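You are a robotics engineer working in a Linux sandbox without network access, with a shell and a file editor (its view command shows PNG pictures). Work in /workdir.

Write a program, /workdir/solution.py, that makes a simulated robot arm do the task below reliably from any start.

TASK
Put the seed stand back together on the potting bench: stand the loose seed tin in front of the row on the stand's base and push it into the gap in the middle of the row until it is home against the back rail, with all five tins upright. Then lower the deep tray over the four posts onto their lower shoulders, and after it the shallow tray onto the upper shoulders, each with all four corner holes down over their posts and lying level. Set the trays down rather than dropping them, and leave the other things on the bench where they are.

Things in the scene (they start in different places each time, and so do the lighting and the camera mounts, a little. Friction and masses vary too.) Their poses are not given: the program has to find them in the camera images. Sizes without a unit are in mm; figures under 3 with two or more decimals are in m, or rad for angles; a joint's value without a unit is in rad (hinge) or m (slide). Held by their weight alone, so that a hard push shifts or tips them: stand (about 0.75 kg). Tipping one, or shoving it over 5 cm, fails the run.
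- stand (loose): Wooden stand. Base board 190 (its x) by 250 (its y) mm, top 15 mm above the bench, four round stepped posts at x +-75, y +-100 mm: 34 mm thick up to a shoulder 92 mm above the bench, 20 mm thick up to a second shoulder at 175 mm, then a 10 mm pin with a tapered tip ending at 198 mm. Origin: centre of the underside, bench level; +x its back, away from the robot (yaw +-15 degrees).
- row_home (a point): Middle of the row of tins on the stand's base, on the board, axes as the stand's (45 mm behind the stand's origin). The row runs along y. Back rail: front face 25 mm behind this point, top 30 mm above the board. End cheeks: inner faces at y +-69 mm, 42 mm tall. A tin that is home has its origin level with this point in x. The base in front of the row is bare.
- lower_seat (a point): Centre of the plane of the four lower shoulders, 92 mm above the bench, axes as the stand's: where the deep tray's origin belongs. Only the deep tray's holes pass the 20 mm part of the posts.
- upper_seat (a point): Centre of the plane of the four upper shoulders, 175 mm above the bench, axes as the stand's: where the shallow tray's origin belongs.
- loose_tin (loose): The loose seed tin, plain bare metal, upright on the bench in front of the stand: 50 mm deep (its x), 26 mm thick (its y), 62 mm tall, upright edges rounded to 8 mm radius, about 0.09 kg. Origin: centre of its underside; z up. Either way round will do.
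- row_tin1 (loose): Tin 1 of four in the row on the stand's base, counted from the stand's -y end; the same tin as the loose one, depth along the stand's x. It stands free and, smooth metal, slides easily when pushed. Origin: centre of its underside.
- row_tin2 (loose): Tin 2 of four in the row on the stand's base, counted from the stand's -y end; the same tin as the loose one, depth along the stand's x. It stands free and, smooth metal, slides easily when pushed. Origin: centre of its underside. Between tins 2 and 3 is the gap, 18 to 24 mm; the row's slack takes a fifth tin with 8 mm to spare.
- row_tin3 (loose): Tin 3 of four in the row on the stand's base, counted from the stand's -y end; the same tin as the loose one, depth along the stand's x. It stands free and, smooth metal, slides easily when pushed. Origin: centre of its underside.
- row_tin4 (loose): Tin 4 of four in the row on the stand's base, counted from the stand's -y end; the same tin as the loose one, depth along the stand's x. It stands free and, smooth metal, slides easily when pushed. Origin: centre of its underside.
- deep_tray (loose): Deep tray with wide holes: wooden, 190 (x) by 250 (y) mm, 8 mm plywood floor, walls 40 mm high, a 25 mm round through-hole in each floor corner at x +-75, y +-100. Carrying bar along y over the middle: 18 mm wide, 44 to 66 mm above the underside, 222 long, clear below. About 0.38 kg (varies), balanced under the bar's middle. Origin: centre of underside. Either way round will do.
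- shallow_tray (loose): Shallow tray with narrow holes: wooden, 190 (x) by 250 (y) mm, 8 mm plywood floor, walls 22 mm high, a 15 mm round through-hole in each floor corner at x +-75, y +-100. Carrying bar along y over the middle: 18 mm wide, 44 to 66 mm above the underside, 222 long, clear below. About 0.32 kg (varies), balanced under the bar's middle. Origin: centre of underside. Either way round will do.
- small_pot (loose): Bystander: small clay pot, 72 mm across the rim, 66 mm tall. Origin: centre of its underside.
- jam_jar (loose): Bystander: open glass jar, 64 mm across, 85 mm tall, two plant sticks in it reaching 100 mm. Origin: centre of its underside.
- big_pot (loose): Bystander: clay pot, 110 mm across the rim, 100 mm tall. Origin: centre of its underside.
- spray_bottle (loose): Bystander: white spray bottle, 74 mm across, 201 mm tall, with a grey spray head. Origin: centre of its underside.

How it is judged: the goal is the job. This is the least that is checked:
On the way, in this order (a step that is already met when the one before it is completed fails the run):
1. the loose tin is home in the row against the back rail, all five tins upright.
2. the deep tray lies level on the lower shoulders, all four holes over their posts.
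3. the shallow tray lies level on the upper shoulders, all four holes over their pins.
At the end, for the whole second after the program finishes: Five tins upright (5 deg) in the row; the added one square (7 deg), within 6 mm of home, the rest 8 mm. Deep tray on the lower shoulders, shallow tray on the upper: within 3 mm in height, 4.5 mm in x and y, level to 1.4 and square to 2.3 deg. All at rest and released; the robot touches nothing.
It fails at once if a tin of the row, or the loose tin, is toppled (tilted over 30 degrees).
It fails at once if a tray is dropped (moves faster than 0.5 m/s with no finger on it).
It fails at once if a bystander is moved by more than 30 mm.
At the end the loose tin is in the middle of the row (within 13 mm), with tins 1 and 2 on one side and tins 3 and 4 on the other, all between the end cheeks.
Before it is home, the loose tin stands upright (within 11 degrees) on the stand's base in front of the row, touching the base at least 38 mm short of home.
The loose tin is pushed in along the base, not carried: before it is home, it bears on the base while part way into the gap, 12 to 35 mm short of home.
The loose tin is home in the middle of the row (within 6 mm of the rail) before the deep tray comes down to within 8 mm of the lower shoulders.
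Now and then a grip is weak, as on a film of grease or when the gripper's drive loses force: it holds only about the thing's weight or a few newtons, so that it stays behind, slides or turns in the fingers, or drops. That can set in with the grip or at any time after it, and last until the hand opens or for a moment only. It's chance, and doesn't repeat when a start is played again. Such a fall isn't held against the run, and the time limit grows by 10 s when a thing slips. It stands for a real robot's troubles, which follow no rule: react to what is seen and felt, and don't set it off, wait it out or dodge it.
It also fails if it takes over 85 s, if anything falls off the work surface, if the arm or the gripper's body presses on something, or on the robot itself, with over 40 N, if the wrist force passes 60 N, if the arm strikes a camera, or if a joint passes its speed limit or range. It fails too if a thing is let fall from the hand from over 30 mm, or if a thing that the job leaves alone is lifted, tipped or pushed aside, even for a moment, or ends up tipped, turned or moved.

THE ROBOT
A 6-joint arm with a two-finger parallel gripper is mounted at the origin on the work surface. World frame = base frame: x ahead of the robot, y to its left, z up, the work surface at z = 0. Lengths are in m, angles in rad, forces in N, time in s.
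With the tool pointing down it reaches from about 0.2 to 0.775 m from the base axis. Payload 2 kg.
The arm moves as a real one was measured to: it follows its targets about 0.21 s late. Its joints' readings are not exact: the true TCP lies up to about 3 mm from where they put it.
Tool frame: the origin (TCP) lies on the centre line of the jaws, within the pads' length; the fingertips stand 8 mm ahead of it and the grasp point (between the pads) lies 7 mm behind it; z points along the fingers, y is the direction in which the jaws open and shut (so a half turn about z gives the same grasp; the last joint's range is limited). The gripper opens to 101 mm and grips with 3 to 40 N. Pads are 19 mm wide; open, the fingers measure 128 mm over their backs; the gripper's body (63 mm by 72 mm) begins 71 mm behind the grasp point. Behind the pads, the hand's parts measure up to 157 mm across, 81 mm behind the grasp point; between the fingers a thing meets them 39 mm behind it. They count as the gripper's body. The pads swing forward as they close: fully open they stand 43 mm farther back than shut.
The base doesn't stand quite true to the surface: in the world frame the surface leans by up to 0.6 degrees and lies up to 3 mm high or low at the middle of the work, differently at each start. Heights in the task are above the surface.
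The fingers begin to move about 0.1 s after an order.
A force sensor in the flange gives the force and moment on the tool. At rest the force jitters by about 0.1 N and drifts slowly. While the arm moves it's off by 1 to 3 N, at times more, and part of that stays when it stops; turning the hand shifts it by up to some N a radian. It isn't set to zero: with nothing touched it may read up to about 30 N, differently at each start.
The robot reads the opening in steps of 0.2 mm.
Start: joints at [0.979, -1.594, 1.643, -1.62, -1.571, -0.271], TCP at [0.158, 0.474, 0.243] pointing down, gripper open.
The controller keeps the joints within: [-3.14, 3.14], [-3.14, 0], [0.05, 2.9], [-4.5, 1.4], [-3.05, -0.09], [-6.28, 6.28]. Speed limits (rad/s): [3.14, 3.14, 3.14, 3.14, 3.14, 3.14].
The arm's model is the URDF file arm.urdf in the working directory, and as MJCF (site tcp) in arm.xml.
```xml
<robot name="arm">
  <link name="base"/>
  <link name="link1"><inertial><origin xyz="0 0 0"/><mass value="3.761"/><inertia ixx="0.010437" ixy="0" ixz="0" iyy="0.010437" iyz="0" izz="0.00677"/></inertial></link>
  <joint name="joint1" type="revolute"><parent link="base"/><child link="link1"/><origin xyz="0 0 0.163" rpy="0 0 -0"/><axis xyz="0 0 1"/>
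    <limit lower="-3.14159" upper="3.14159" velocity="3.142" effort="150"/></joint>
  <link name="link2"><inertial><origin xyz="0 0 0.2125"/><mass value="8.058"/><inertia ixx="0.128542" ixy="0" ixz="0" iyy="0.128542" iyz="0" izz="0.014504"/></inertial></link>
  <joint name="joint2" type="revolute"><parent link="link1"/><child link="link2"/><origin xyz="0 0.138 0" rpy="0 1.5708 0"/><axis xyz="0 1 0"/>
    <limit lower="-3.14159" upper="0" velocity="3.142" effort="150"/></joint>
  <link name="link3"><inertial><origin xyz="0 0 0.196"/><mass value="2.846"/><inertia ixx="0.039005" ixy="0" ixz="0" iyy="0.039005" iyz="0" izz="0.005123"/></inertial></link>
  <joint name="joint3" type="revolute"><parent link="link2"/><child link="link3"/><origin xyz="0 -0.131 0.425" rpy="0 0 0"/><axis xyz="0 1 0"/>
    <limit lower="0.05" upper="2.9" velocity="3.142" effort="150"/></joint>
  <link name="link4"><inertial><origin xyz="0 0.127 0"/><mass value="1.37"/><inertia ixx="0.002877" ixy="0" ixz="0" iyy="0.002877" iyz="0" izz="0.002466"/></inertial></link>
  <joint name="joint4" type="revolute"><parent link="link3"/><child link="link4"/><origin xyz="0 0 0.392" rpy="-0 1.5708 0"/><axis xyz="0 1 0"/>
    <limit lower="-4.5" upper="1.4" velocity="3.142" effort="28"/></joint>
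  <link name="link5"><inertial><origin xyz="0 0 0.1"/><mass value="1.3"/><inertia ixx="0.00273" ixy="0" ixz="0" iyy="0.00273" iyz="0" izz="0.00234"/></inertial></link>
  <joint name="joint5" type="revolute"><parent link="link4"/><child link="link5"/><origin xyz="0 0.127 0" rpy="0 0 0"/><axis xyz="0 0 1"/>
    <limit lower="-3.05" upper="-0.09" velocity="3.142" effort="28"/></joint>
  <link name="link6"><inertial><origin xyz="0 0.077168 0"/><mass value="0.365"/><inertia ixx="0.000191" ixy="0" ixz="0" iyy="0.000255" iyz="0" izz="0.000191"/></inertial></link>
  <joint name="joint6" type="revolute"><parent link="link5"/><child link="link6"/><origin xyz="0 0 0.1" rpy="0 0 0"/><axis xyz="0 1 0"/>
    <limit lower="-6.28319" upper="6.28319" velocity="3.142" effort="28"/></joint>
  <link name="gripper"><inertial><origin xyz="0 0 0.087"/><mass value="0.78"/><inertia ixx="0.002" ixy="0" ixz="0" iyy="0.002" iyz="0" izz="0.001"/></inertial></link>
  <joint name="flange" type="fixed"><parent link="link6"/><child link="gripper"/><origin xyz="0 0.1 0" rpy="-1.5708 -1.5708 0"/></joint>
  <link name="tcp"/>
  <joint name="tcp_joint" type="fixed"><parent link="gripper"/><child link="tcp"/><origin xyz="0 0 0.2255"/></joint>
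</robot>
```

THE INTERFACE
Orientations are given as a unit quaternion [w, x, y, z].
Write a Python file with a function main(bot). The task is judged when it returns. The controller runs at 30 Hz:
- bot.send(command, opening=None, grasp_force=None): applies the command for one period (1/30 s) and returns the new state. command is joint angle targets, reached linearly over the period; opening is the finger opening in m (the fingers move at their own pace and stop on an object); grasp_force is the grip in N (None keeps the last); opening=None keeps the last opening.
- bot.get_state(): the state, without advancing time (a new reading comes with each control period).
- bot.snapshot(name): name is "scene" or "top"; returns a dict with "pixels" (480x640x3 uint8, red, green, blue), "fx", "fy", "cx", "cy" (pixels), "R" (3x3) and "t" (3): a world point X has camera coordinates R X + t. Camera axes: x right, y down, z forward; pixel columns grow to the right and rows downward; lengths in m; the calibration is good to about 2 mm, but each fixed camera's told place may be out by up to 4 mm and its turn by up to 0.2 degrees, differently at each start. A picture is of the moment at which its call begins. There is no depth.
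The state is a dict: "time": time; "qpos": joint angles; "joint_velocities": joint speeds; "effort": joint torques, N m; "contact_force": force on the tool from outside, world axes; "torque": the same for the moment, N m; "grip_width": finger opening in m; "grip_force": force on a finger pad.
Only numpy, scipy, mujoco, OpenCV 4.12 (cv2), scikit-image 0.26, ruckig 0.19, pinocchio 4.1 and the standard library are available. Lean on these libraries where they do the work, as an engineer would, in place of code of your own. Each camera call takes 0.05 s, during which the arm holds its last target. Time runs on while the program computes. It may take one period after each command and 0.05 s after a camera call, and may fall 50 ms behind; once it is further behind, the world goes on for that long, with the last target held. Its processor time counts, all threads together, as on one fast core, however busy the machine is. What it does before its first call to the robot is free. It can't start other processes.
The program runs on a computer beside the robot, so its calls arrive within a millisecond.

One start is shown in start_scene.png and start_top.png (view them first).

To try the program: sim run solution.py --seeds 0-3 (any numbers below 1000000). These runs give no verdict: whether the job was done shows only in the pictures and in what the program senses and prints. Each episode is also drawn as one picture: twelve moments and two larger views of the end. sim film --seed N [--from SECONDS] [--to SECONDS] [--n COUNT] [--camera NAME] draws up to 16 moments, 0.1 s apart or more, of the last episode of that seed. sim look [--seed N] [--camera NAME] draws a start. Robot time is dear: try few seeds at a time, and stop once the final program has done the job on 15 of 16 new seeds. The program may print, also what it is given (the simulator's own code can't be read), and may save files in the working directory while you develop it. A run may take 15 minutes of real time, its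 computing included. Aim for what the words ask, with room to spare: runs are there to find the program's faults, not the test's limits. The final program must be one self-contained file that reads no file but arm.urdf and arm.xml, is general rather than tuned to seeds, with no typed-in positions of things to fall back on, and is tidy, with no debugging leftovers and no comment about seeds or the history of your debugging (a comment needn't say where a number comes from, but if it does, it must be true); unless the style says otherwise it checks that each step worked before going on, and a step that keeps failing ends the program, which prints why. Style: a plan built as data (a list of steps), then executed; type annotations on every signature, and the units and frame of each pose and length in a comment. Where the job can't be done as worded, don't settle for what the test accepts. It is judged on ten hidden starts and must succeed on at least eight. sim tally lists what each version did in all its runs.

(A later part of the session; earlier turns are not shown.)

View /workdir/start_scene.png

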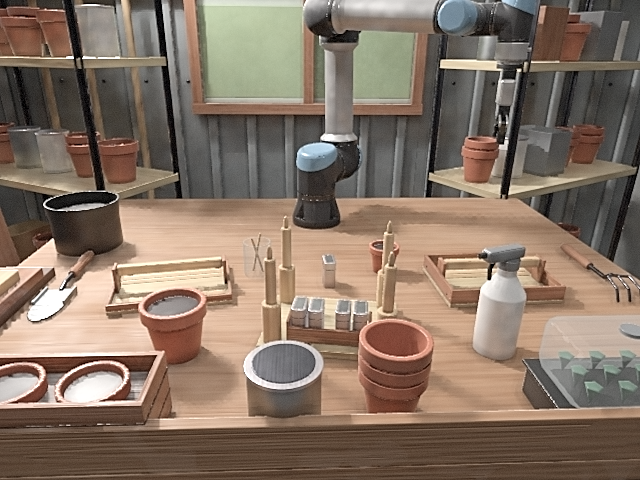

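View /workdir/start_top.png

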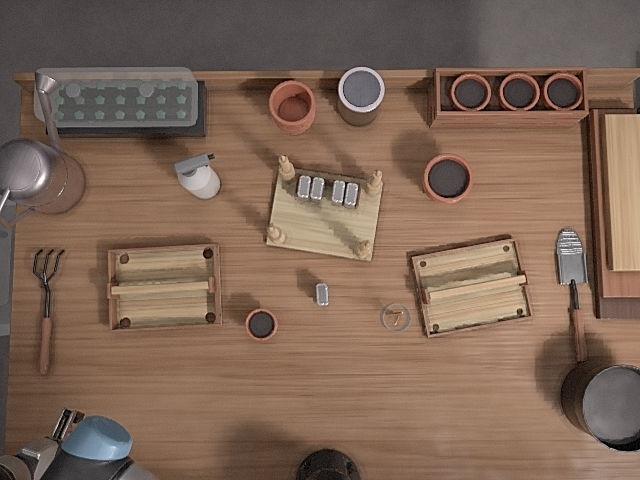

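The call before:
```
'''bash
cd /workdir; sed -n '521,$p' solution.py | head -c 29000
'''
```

```text
                    & (np.abs(pixels - picture.centre) < picture.centre - 10).all((1, 2)))
            if not keep.any():
                continue
            marks = np.arange(-reach - 0.5, reach + 0.6, PROFILE_STEP)
            lines = pixels[keep, :, None] + marks[:, None] * normals[keep, :, None]
            profile = picture.sample(shape.channel, lines).mean(1)
            span = round(1 / PROFILE_STEP)
            middles, normal = points[keep].mean(1), normals[keep].mean(1)
            result.append(Probes(
                camera, name, middles, self.project(camera, transform(body, middles)),
                normal / np.linalg.norm(normal, axis=1, keepdims=True), offsets,
                np.abs(profile[:, span:] - profile[:, :-span]) / profile.mean(1, keepdims=True),
                shape.votes[keep] / shape.votes[keep].sum()))
        return result

    def shifts(self, sets: Sequence[Probes], poses: dict[str, Pose]) -> Array:
        """How far each probe lies along its normal (pixels) with the things at `poses`."""
        parts = []
        for each in sets:
            view = relative(poses[each.camera], poses["bench"] @ poses[each.name])
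            pixels = self.pictures[each.camera].project(transform(view, each.points))
            parts.append(((pixels - each.pixels) * each.normals).sum(1))
        return np.concatenate(parts)

    def slopes(self, sets: Sequence[Probes], unknowns: Sequence[tuple[str, int]]) -> Array:
        """Pixels each probe shifts per unit of each (pose's name, coordinate's index)."""
        nudge = 1e-5
        return np.stack([
            self.shifts(sets, {**self.poses, name: self.poses[name] @ pose(*nudge * np.eye(6)[i])})
            for name, i in unknowns], 1) / nudge

    def snap(self, name: str, cameras: Sequence[str], moving: str | None = None,
             **spans: tuple[float, float]) -> None:
        """Try a grid of moves (m, rad, own frame) of `name`, or of `moving`, and make the one
        that lays the edges of `name` best on the pictures'."""
        moving = moving or name
        axes = [("x", "y", "z", "yaw", "pitch", "roll").index(axis) for axis in spans]
        reach = 14.0
        sets = self.probes(name, cameras, reach)
        if not sets:
            return
        match = np.tanh(np.concatenate([each.strength for each in sets]) / (4 * FAINT_EDGE))
        moves = spread(*spans.values())
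        shifts = (moves @ self.slopes(sets, [(moving, i) for i in axes]).T).astype(np.float32)
        rows = np.broadcast_to(np.arange(len(match), dtype=np.float32), shifts.shape)
        scores = cv2.remap(match, (shifts + reach) / PROFILE_STEP, rows.copy(),
                           cv2.INTER_NEAREST) @ np.concatenate([each.votes for each in sets])
        best = dict(zip(spans, moves[scores.argmax()]))
        self.poses[moving] = self.poses[moving] @ pose(**best)

    def search(self, name: str, spans: Sequence[float], attempt: int) -> None:
        """Like snap(), over all moves within `spans` (x, y, z in m, yaw, pitch, roll in rad;
        own frame), by differential evolution."""
        sets, start = self.probes(name, CAMERAS, 1.0), self.poses[name]
        gradients = {}
        for each in sets:
            image = cv2.GaussianBlur(np.log(self.pictures[each.camera].channels["luma"]), (0, 0), 1)
            gradients[each.camera] = cv2.merge(
                [cv2.Sobel(image, -1, *order, scale=1 / 8) for order in ((1, 0), (0, 1))])

        def mismatch(moves: Array) -> Array:
            turns = Rotation.from_euler("ZYX", moves[3:].T).as_matrix().transpose(0, 2, 1)
            total = np.zeros(len(turns))
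            for each in sets:
                points = transform(start, each.points[::2] @ turns + moves[:3].T[:, None])
                pixels = self.project(each.camera, points).astype(np.float32)
                gradient = cv2.remap(gradients[each.camera], pixels, None, cv2.INTER_LINEAR)
                across = np.einsum("mpi,pi->mp", gradient, each.normals[::2])
                total -= np.tanh(np.abs(across) / (2 * FAINT_EDGE)).mean(1)
            return total

        best = differential_evolution(mismatch, [(-far, far) for far in spans], popsize=40,
                                      maxiter=80, tol=0, mutation=(0.3, 0.8), recombination=0.9,
                                      strategy="randtobest1bin", polish=False, vectorized=True,
                                      updating="deferred", rng=attempt)
        self.poses[name] = start @ pose(*best.x)

    def refine(self, doubts: dict[str, Sequence[float]], names: Sequence[str],
               cameras: Sequence[str] = CAMERAS,
               moved: dict[str, Array] | None = None) -> dict[str, dict[str, float]]:
        """Adjust the poses in `doubts` to the edges of `names` by robust least squares;
        `moved` holds moves (m, rad, own frame) already made from the most likely poses.
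        Returns the support: per name and camera, the share of probes that lie on an edge."""
        unknowns = [(name, i) for name, doubt in doubts.items() for i in np.flatnonzero(doubt)]
        sigma = np.array([doubts[name][i] for name, i in unknowns])
        total = np.array([(moved or {}).get(name, np.zeros(6))[i] for name, i in unknowns]) / sigma
        support = {name: dict.fromkeys(SHAPES[name].cameras, 0.0) for name in names}
        for reach in (2.0, 1.5, 1.25):
            sets = [each for name in names for each in self.probes(name, cameras, reach)]
            if not sets:
                return support
            strength = np.concatenate([each.strength for each in sets])
            peak = strength.argmax(1)
            inner = np.clip(peak, 1, strength.shape[1] - 2)
            before, top, after = (strength[np.arange(len(peak)), inner + k] for k in (-1, 0, 1))
            between = (before - after) / np.minimum(2 * (before - 2 * top + after), -1e-9)
            found = sets[0].offsets[inner] + np.clip(between, -0.5, 0.5) * PROFILE_STEP
            weight = (peak == inner) * top ** 2 / (top ** 2 + FAINT_EDGE ** 2)
            slopes = self.slopes(sets, unknowns) * sigma
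            step = robust_solve(slopes / EDGE_NOISE, found / EDGE_NOISE, weight, total)
            total += step
            for (name, i), amount in zip(unknowns, step * sigma):
                self.poses[name] = self.poses[name] @ pose(*amount * np.eye(6)[i])
        on_edge = (weight > 0.5) & (np.abs(found - slopes @ step) < 0.7)
        parts = np.split(on_edge, np.cumsum([len(each.points) for each in sets])[:-1])
        for each, part in zip(sets, parts):
            support[each.name][each.camera] = float(part @ each.votes)
        return support

    def measure_tray(self, name: str, doubt: Sequence[float]) -> float:
        """Measure a tray that is within about 8 mm of its noted pose, and return the mean of
        the cameras' supports. Its many parallel edges can mislead, most of all in the scene
        camera's depth, so the fit is started from several depths."""
        self.snap(name, CAMERAS, x=(0.008, 0.001), y=(0.008, 0.001), z=(0.006, 0.001))
        self.snap(name, CAMERAS, y=(0.003, 0.001), z=(0.003, 0.001), yaw=(0.01, 0.005),
                  roll=(0.06, 0.006))
        start, fits = self.poses[name], []
        sight = relative(self.poses["bench"], self.poses["scene"])[:3, 3] - start[:3, 3]
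        for depth in (0.0, -0.003, 0.003):
            self.poses[name] = pose(*depth * sight / np.linalg.norm(sight)) @ start
            fits.append((self.refine({name: doubt}, [name])[name].values(), self.poses[name]))
        support, self.poses[name] = max(fits, key=lambda fit: sum(fit[0]))
        return float(np.mean(list(support)))

    def hunt_tray(self, name: str, centre: Pose, spans: Sequence[float]) -> bool:
        """Whether a tray is found within `spans` (see search()) of `centre` (bench frame)."""
        for attempt in range(3):
            self.poses[name] = centre
            self.search(name, spans, attempt)
            self.snap(name, CAMERAS, x=(0.004, 0.001), z=(0.008, 0.001), yaw=(0.02, 0.01),
                      pitch=(0.08, 0.008))
            support = self.measure_tray(name, FREE_DOUBT)
            if support > SURE:
                return True
        return False

    def survey(self) -> dict[str, dict[str, float]]:
        """Find everything, then fit the things, the bench's lean and both cameras together."""
        if not self.find_stand():
            raise StepFailed("the stand is not to be seen")
        if not self.find_tin(0, *BEFORE_STAND):
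            raise StepFailed("no tin stands in front of the stand")
        if not self.find_trays(TRAYS):
            raise StepFailed("the two trays do not lie on the bench")
        self.snap("stand", ("scene",), "scene", pitch=(0.024, 0.001), roll=(0.024, 0.001))
        turned = coordinates(relative(self.pictures["scene"].told, self.poses["scene"]))
        doubts = {"bench": BENCH_DOUBT, **dict.fromkeys(CAMERAS, CAMERA_DOUBT),
                  **dict.fromkeys(SHAPES, LYING_DOUBT)}
        return self.refine(doubts, list(SHAPES), moved={"scene": turned})


def robust_solve(slopes: Array, found: Array, weight: Array, total: Array) -> Array:
    """The step for which slopes @ step is near `found` (Cauchy loss, by reweighting) while
    total + step stays near zero. All in standard deviations."""
    step = np.zeros(len(total))
    for scale in (6, 4, 3, 2, 1.5, 1.5, 1.5, 1.5):
        weighted = slopes.T * (weight / (1 + ((found - slopes @ step) / scale) ** 2))
        step = np.linalg.solve(weighted @ slopes + np.eye(len(step)), weighted @ found - total)
    return step


# ---------------------------------------------------------------- moving

PERIOD = 1 / 30
LEAD = 0.12  # s by which commands run ahead of the path, against the arm's lag
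TOOL = pose(roll=np.pi)  # the robot's tool frame in the hand frame


@dataclass(frozen=True)
class Pace:
    speed: float         # m/s
    acceleration: float  # m/s^2


FREE, CARRY, NEAR = Pace(0.6, 2.0), Pace(0.35, 0.9), Pace(0.15, 0.8)
SINK, SLIDE, CREEP, FEEL = Pace(0.06, 0.4), Pace(0.04, 0.4), Pace(0.022, 0.3), Pace(0.012, 0.3)


class Arm:
    """Straight moves of the hand (base frame), the jaws, and the wrist force."""

    def __init__(self, bot: Any) -> None:
        self.model = mujoco.MjModel.from_xml_path("arm.xml")
        self.data = mujoco.MjData(self.model)
        self.bot = bot
        self.state = bot.get_state()
        self.joints = np.array(self.state["qpos"])  # the path's present point: rad
        self.trail = deque([self.joints], maxlen=5)  # and its last few
        self.forces = deque([np.array(self.state["contact_force"])], maxlen=6)  # N, base frame
        self.zero = self.forces[0]
        self.opening, self.squeeze = self.state["grip_width"], 40.0
        self.held_width: float | None = None  # m; None while nothing is held
        self.grip_weak = False  # whether the pads have lost force since they gripped

    @property
    def hand(self) -> Pose:
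        """Where the hand has been sent (base frame)."""
        return self.forward(self.joints)

    def forward(self, joints: Array) -> Pose:
        """The hand's pose (base frame) at `joints` (rad)."""
        self.data.qpos[:] = joints
        mujoco.mj_kinematics(self.model, self.data)
        tool = np.eye(4)
        tool[:3, :3], tool[:3, 3] = self.data.site_xmat[0].reshape(3, 3), self.data.site_xpos[0]
        return tool @ TOOL

    def inverse(self, hand: Pose) -> Array:
        """The joints (rad) nearest the present ones that put the hand at `hand` (base frame)."""
        joints, jacobian = self.joints.copy(), np.zeros((6, 6))
        for _ in range(3):
            now = self.forward(joints)
            mujoco.mj_comPos(self.model, self.data)
            mujoco.mj_jacSite(self.model, self.data, jacobian[:3], jacobian[3:], 0)
            turn = Rotation.from_matrix(hand[:3, :3] @ now[:3, :3].T).as_rotvec()
            joints += np.linalg.solve(jacobian, np.r_[hand[:3, 3] - now[:3, 3], turn])
        low, high = self.model.jnt_range.T
        if ((joints < low + 0.02) | (joints > high - 0.02)).any() \
                or np.abs(joints - self.joints).max() > 2.8 * PERIOD:
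            raise StepFailed("the move is beyond the joints' range or speed")
        return joints

    def tick(self, joints: Array) -> None:
        """Advance the path to `joints` (rad) in one period, and mind what is held."""
        command = joints + (joints - self.joints) * LEAD / PERIOD
        self.joints = joints
        self.trail.append(joints)
        self.state = self.bot.send(command, opening=self.opening, grasp_force=self.squeeze)
        self.forces.append(np.array(self.state["contact_force"]))
        if self.held_width is not None:
            self.grip_weak |= self.state["grip_force"] < 0.7 * self.squeeze
            if self.state["grip_width"] < self.held_width - 0.005:
                self.held_width = None
                raise StepFailed("it slipped out of the fingers")

    def wait(self, seconds: float) -> None:
        for _ in range(round(seconds / PERIOD)):
            self.tick(self.joints)

    def tare(self) -> None:
        """Come to rest and take the force there as zero."""
        self.wait(0.4)
        self.zero = np.mean(self.forces, 0)

    def force(self) -> Array:
        """The force on the hand since the last tare (N, base frame), lightly smoothed."""
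        return np.mean(list(self.forces)[-2:], 0) - self.zero

    def move(self, goals: Sequence[Pose], pace: Pace, blend: float = 0.0,
             until: Callable[[], bool] | None = None) -> bool:
        """Move the hand through `goals` (base frame), rounding each corner from `blend` m
        before it. If `until` comes true, stop there and return True."""
        points = np.array([coordinates(each) for each in (self.hand, *goals)])
        points[:, 3] = np.unwrap(points[:, 3])
        path = points[:1]
        overlap = 0  # periods for which the next leg runs together with the last
        for leg in np.diff(points, axis=0):
            offsets = straight_leg(leg, pace)
            start = len(path) - min(overlap, len(offsets))
            path = np.r_[path, np.tile(path[-1], (start + len(offsets) - len(path), 1))]
            path[start:] += offsets
            overlap = int((np.linalg.norm((offsets - leg)[:, :3], axis=1) < blend).sum())
        for point in path[1:]:
            self.tick(self.inverse(pose(*point)))
            if until is not None and until():
                return True
        return False

    def probe(self, goal: Pose, pace: Pace, direction: Array, limit: float,
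              until: Callable[[], bool] | None = None) -> bool:
        """Move to `goal` unless `until` comes true or more than `limit` N opposes `direction`
        (both base frame). In that last case go back to where the contact began; return True."""
        def resisted() -> bool:
            return -self.force() @ direction > limit

        self.move([goal], pace, until=lambda: resisted() or (until is not None and until()))
        for _ in range(3):  # the arm is still catching up
            if not resisted():
                self.wait(PERIOD)
        if resisted():
            self.joints = self.trail[0]
        return resisted()

    def open(self, width: float) -> None:
        """Open the jaws to `width` (m) and wait for them."""
        self.held_width, self.opening = None, width
        for _ in range(45):
            if abs(self.state["grip_width"] - width) < 0.003:
                return
            self.wait(PERIOD)
        raise StepFailed("the jaws are blocked")

    def grip(self, width: float, squeeze: float) -> None:
        """Close the jaws with `squeeze` N on something that should be `width` m wide."""
        self.opening, self.squeeze = 0.0, squeeze
        self.wait(0.2)
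        for _ in range(20):
            before = self.state["grip_width"]
            self.wait(0.1)
            if before - self.state["grip_width"] < 0.0003:
                break
        if abs(self.state["grip_width"] - width) > 0.004:
            raise StepFailed(f"the jaws stopped at {self.state['grip_width'] * 1000:.0f} mm")
        self.held_width, self.grip_weak = self.state["grip_width"], False


def straight_leg(leg: Array, pace: Pace) -> Array:
    """A jerk-limited move by `leg` (x, y, z in m, three angles in rad): an offset per period."""
    request = InputParameter(6)
    request.current_position, request.target_position = [0.0] * 6, leg.tolist()
    request.max_velocity = [pace.speed] * 3 + [1.4] * 3
    request.max_acceleration = [pace.acceleration] * 3 + [4.0] * 3
    request.max_jerk = [8 * limit for limit in request.max_acceleration]
    request.synchronization = Synchronization.Phase
    trajectory = Trajectory(6)
    Ruckig(6).calculate(request, trajectory)
    times = np.arange(1, int(trajectory.duration / PERIOD) + 2) * PERIOD
    return np.array([trajectory.at_time(min(time, trajectory.duration))[0] for time in times])


# ---------------------------------------------------------------- the job

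CRUISE = 0.30  # m, bench frame: the TCP's height in free travel, over everything
LOW_CRUISE = 0.125  # m, bench frame: the same between the front posts, over tins and pots
PARK = pose(0.27, 0.1, CRUISE, yaw=0.8)   # the hand, bench frame: out of the top camera's way
TIN_GRIP = pose(z=0.029)                  # the hand in the tin frame
TRAY_GRIP = pose(z=0.044, yaw=np.pi / 2)  # the hand in the tray frame
OPENING, SQUEEZE = 0.05, 30.0  # m, N
TIN_SPOT_X = ROW_X - 2 * TIN_HALF[0] - 0.012  # m, stand frame: where the tin is stood
DOORSTEP_X = -BOARD_HALF[0] - 0.036  # m, stand frame: a tin here is clear of the board
# The hand in a frame on the leading bottom edge of the shut pads, leaning back so that
# nothing else of it meets the tins.
PUSHER = pose(pitch=np.radians(-10)) @ pose(-0.0095, 0, 0.008)
PUSH_HEIGHT = BOARD_TOP + 0.017  # m, stand frame: below the top of the back rail
PUSH_LIMIT = 2.8  # N: more than the tins need, less than it takes to shove the stand
CARRY_HEIGHT = 0.23  # m, bench frame: a carried tray's underside, over posts and bottle
SEATS = {"deep_tray": LOWER_SEAT, "shallow_tray": UPPER_SEAT}
# How each tray goes down the posts: height of its underside (m, stand frame), pace, and the
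# force (N) that ends the move. It is slowest where it can meet a shoulder.
PAST_PINS = [(UPPER_SEAT + 0.004, CREEP, 3.0), (UPPER_SEAT - 0.005, FEEL, 3.0)]
DESCENTS = {"shallow_tray": PAST_PINS,
            "deep_tray": [*PAST_PINS, (LOWER_SEAT + 0.005, SINK, 6.0),
                          (LOWER_SEAT + 0.005, CREEP, 4.0), (LOWER_SEAT - 0.005, FEEL, 3.0)]}
# Sideways offsets (m, stand frame) to try in turn when a tray catches on the posts.
NUDGES = [(0.0, 0.0), (0.0, 0.0), (0.0025, 0.0), (-0.0025, 0.0), (0.0, 0.0025), (0.0, -0.0025),
          (0.003, 0.003), (-0.003, -0.003), (0.003, -0.003), (-0.003, 0.003)]


def raised(frame: Pose, height: float) -> Pose:
    """`frame` moved straight up or down to z = `height` (m, same frame)."""
    return pose(z=height - frame[2, 3]) @ frame


def hole_heights(tray: Pose) -> Array:
    """The z (m) of the four holes of a tray at the pose `tray`, in that pose's frame."""
    return transform(tray, np.c_[POSTS, np.zeros(4)])[:, 2]


def describe(offset: Array) -> str:
    """In words: an offset x, y, z (m), yaw, pitch, roll (rad) from where a thing belongs."""
    x, y, z = offset[:3] * 1000
    return (f"off by {x:+.1f}, {y:+.1f}, {z:+.1f} mm, turned {np.degrees(offset[3]):+.1f} deg, "
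            f"tilted {np.degrees(np.hypot(*offset[4:])):.1f} deg")


class Job:
    """The actions and checks of the plan. Poses are in the bench frame unless noted."""

    def __init__(self, bot: Any) -> None:
        self.eyes = Eyes()
        self.arm = Arm(bot)
        self.poses = self.eyes.poses
        self.bench = pose()  # the bench frame in the base frame, as the arm finds it
        self.support: dict[str, dict[str, float]] = {}  # of the survey
        self.tin_placed = pose()  # where the arm last let go of the tin
        self.push_overrun = 0.0  # m along the stand's x: how far past home the push ended
        self.tin_seen = True  # whether the tin has been seen since it was last touched

    @property
    def hand(self) -> Pose:
        return relative(self.bench, self.arm.hand)

    @property
    def heading(self) -> float:
        """The stand's yaw (rad, bench frame)."""
        return float(coordinates(self.poses["stand"])[3])

    def on_stand(self, name: str) -> Array:
        """Where a thing is in the stand frame: x, y, z (m), yaw, pitch, roll (rad)."""
        return coordinates(facing(relative(self.poses["stand"], self.poses[name]), 0))

    def move(self, goals: Sequence[Pose], pace: Pace, blend: float = 0.0,
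             until: Callable[[], bool] | None = None) -> bool:
        """Arm.move() in the bench frame."""
        return self.arm.move([self.bench @ goal for goal in goals], pace, blend, until)

    def lower(self, goal: Pose, pace: Pace, limit: float,
              until: Callable[[], bool] | None = None) -> bool:
        """Move the hand down to `goal`; True if it met more than `limit` N on the way."""
        return self.arm.probe(self.bench @ goal, pace, -self.bench[:3, 2], limit, until)

    def travel(self, goal: Pose, height: float = CRUISE) -> None:
        """Take the empty hand up to `height` (m), across, and down to `goal`."""
        height = max(height, self.hand[2, 3], goal[2, 3])
        self.move([raised(self.hand, height), raised(goal, height), goal], FREE, 0.02)

    def grasp(self, hand: Pose, width: float, cruise: float) -> None:
        """Travel at `cruise` (m), come down to the pose `hand`, and grip `width` m."""
        self.arm.opening = OPENING
        self.travel(hand @ pose(z=0.048), cruise)
        self.arm.tare()
        if self.lower(hand, NEAR, 8.0):
            raise StepFailed("the fingers came down on something")
        self.arm.grip(width, SQUEEZE)

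    def look(self) -> None:
        """Take fresh pictures; the arm must be at rest."""
        shots = {camera: self.arm.bot.snapshot(camera) for camera in CAMERAS}
        self.eyes.show({camera: Picture(shot) for camera, shot in shots.items()},
                       self.arm.state["qpos"])

    def look_from(self, hand: Pose, cruise: float) -> None:
        """Travel to the pose `hand` at `cruise` (m) and take fresh pictures there."""
        self.travel(hand, cruise)
        self.arm.wait(0.2)
        self.look()

    def measure_stand(self) -> None:
        """Follow the stand, which may have been nudged."""
        self.eyes.snap("stand", CAMERAS, x=(0.016, 0.001), y=(0.012, 0.001), yaw=(0.06, 0.008))
        support = self.eyes.refine({"stand": LYING_DOUBT}, ["stand"])["stand"]
        if max(support.values()) < PLAUSIBLE:
            raise StepFailed("the stand is not where it was")

    # The survey.

    def survey(self) -> None:
        self.look()
        self.support = self.eyes.survey()
        self.bench = self.poses["bench"]

    def check_survey(self) -> str:
        for name, support in self.support.items():
            if support["top"] < PLAUSIBLE or (name == "stand" and support["scene"] < PLAUSIBLE):
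                raise StepFailed(f"the edges of {name} are not in the pictures")
        x, y = self.poses["stand"][:2, 3]
        return f"the stand is at x {x:.3f}, y {y:+.3f} m, turned {np.degrees(self.heading):+.0f} deg"

    def forget(self) -> None:
        self.poses.clear()
        self.poses["bench"] = pose()

    # The tin.

    def gap_y(self) -> float:
        """The line to push along (m, stand frame): mid-gap, as far as the slack allows."""
        middle = (self.on_stand("row_tin2")[1] + self.on_stand("row_tin3")[1]) / 2
        return float(np.clip(middle, -SLACK / 2, SLACK / 2))

    def look_at_row(self) -> None:
        """Draw the hand up and out between the front posts, and look."""
        self.look_from(self.poses["stand"] @ pose(-0.17, 0, LOW_CRUISE), LOW_CRUISE)
        self.measure_stand()

    def stand_tin(self) -> None:
        """Pick the tin up, wherever it stands, and stand it on the board facing the gap."""
        stand, tin = self.poses["stand"], facing(self.poses[TIN], self.heading)
        self.tin_seen = False
        self.grasp(tin @ TIN_GRIP, 2 * TIN_HALF[1], LOW_CRUISE)
        spot = stand @ pose(TIN_SPOT_X, self.gap_y(), BOARD_TOP)
        if tin[2, 3] > BOARD_TOP / 2:
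            way = [each @ pose(z=0.004) for each in (tin, spot)]
        else:
            way = [raised(each, BOARD_TOP + 0.01) for each in (tin, stand @ pose(DOORSTEP_X), spot)]

        def tin_x() -> float:
            """How far in the carried tin is (m, stand frame)."""
            return float(relative(stand, self.hand)[0, 3])

        if self.move([each @ TIN_GRIP for each in way], NEAR, 0.005,
                     until=lambda: self.arm.grip_weak and tin_x() < -BOARD_HALF[0]):
            back = min(0.0, DOORSTEP_X - tin_x())
            self.move([pose(*back * stand[:3, 0]) @ self.hand], NEAR)
            self.set_down(raised(self.hand, TIN_GRIP[2, 3] - 0.002))
            raise StepFailed("the grip went weak, so the tin was put down again")
        self.set_down(spot @ pose(z=-0.005) @ TIN_GRIP)
        self.tin_placed = self.hand @ np.linalg.inv(TIN_GRIP)

    def set_down(self, lowest: Pose) -> None:
        """Lower what is held until it bears, the hand going to `lowest` at most; let go."""
        self.arm.tare()
        self.lower(lowest, CREEP, 2.5)
        self.arm.wait(0.1)
        self.arm.open(OPENING)

    def find_tin_on_board(self) -> bool:
        self.tin_seen = self.eyes.find_tin(BOARD_TOP, (-BOARD_HALF[0] - 0.03, 0.018), (-0.1, 0.1)) \
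            and self.on_stand(TIN)[0] > -BOARD_HALF[0]
        return self.tin_seen

    def check_tin_stands(self) -> str:
        """The tin must face the gap. How far it is from where the jaws centred it is the
        sideways error between arm and cameras, which is taken out from here on."""
        self.look_at_row()
        if not self.find_tin_on_board():
            raise StepFailed("the tin does not stand on the board")
        offset = self.on_stand(TIN) - [TIN_SPOT_X, self.gap_y(), BOARD_TOP, 0, 0, 0]
        error = relative(self.tin_placed, self.poses[TIN])[1, 3]
        if abs(error) < 0.012:
            self.bench = self.bench @ pose(*-error * self.tin_placed[:3, 1])
        if (np.abs(offset[[0, 1, 3]]) > [0.012, 0.0015, 0.1]).any():
            raise StepFailed(f"the tin does not face the gap yet: {describe(offset)}")
        return describe(offset)

    def recover_tin(self) -> None:
        """Let go and find the tin again, unless it has just been seen."""
        if not self.tin_seen:
            self.arm.open(OPENING)
            self.look_from(PARK, CRUISE)
            self.measure_stand()
            if not (self.find_tin_on_board() or self.eyes.find_tin(0, *BEFORE_STAND)):
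                raise StepFailed("the tin is nowhere to be seen standing upright")

    def push_tin(self) -> None:
        """Push the tin along the board with the shut fingertips until the rail stops it."""
        stand, (x, y) = self.poses["stand"], self.on_stand(TIN)[:2]
        ahead = (self.bench @ stand)[:3, 0]  # base frame

        def behind(tin_x: float) -> Pose:
            """The hand's pose that touches the tin when that is at `tin_x` (m, stand frame)."""
            return stand @ pose(tin_x - TIN_HALF[0], y, PUSH_HEIGHT) @ PUSHER

        self.arm.opening = 0.0
        self.travel(behind(x - 0.015), LOW_CRUISE)
        self.arm.tare()
        for goal, pace in ((ROW_X - 0.01, SLIDE), (ROW_X + 0.01, FEEL)):
            if self.arm.probe(self.bench @ behind(goal), pace, ahead, PUSH_LIMIT):
                break
        self.push_overrun = float(relative(stand, self.hand)[0, 3]
                                  - relative(stand, behind(ROW_X))[0, 3])
        self.move([pose(*-0.012 * stand[:3, 0]) @ self.hand], NEAR)

    def check_row(self) -> str:
        """Five lids must lie side by side at the rail, the added one square in the middle.
        The push's overrun is then the lengthways error between arm and cameras."""
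        self.look_at_row()
        line = self.on_stand(TIN)[1]
        for name, place in zip((TIN, *ROW), (0, -2, -1, 1, 2)):
            y = line if name == TIN else place * (2 * TIN_HALF[1] + SLACK / 8)
            x, lid = self.eyes.find_lid(y)
            if lid < 0.5:
                raise StepFailed(f"{name} is not to be seen upright in its place")
            self.poses[name] = self.poses["stand"] @ pose(x, y, BOARD_TOP)
            if ROW_X - x > (0.0035 if name == TIN else 0.007):
                raise StepFailed(f"{name} is {(ROW_X - x) * 1000:.0f} mm short of the rail")
        self.eyes.snap(TIN, CAMERAS, y=(0.004, 0.001), yaw=(0.15, 0.03))
        self.eyes.fit_from_above(TIN)
        offset = self
```

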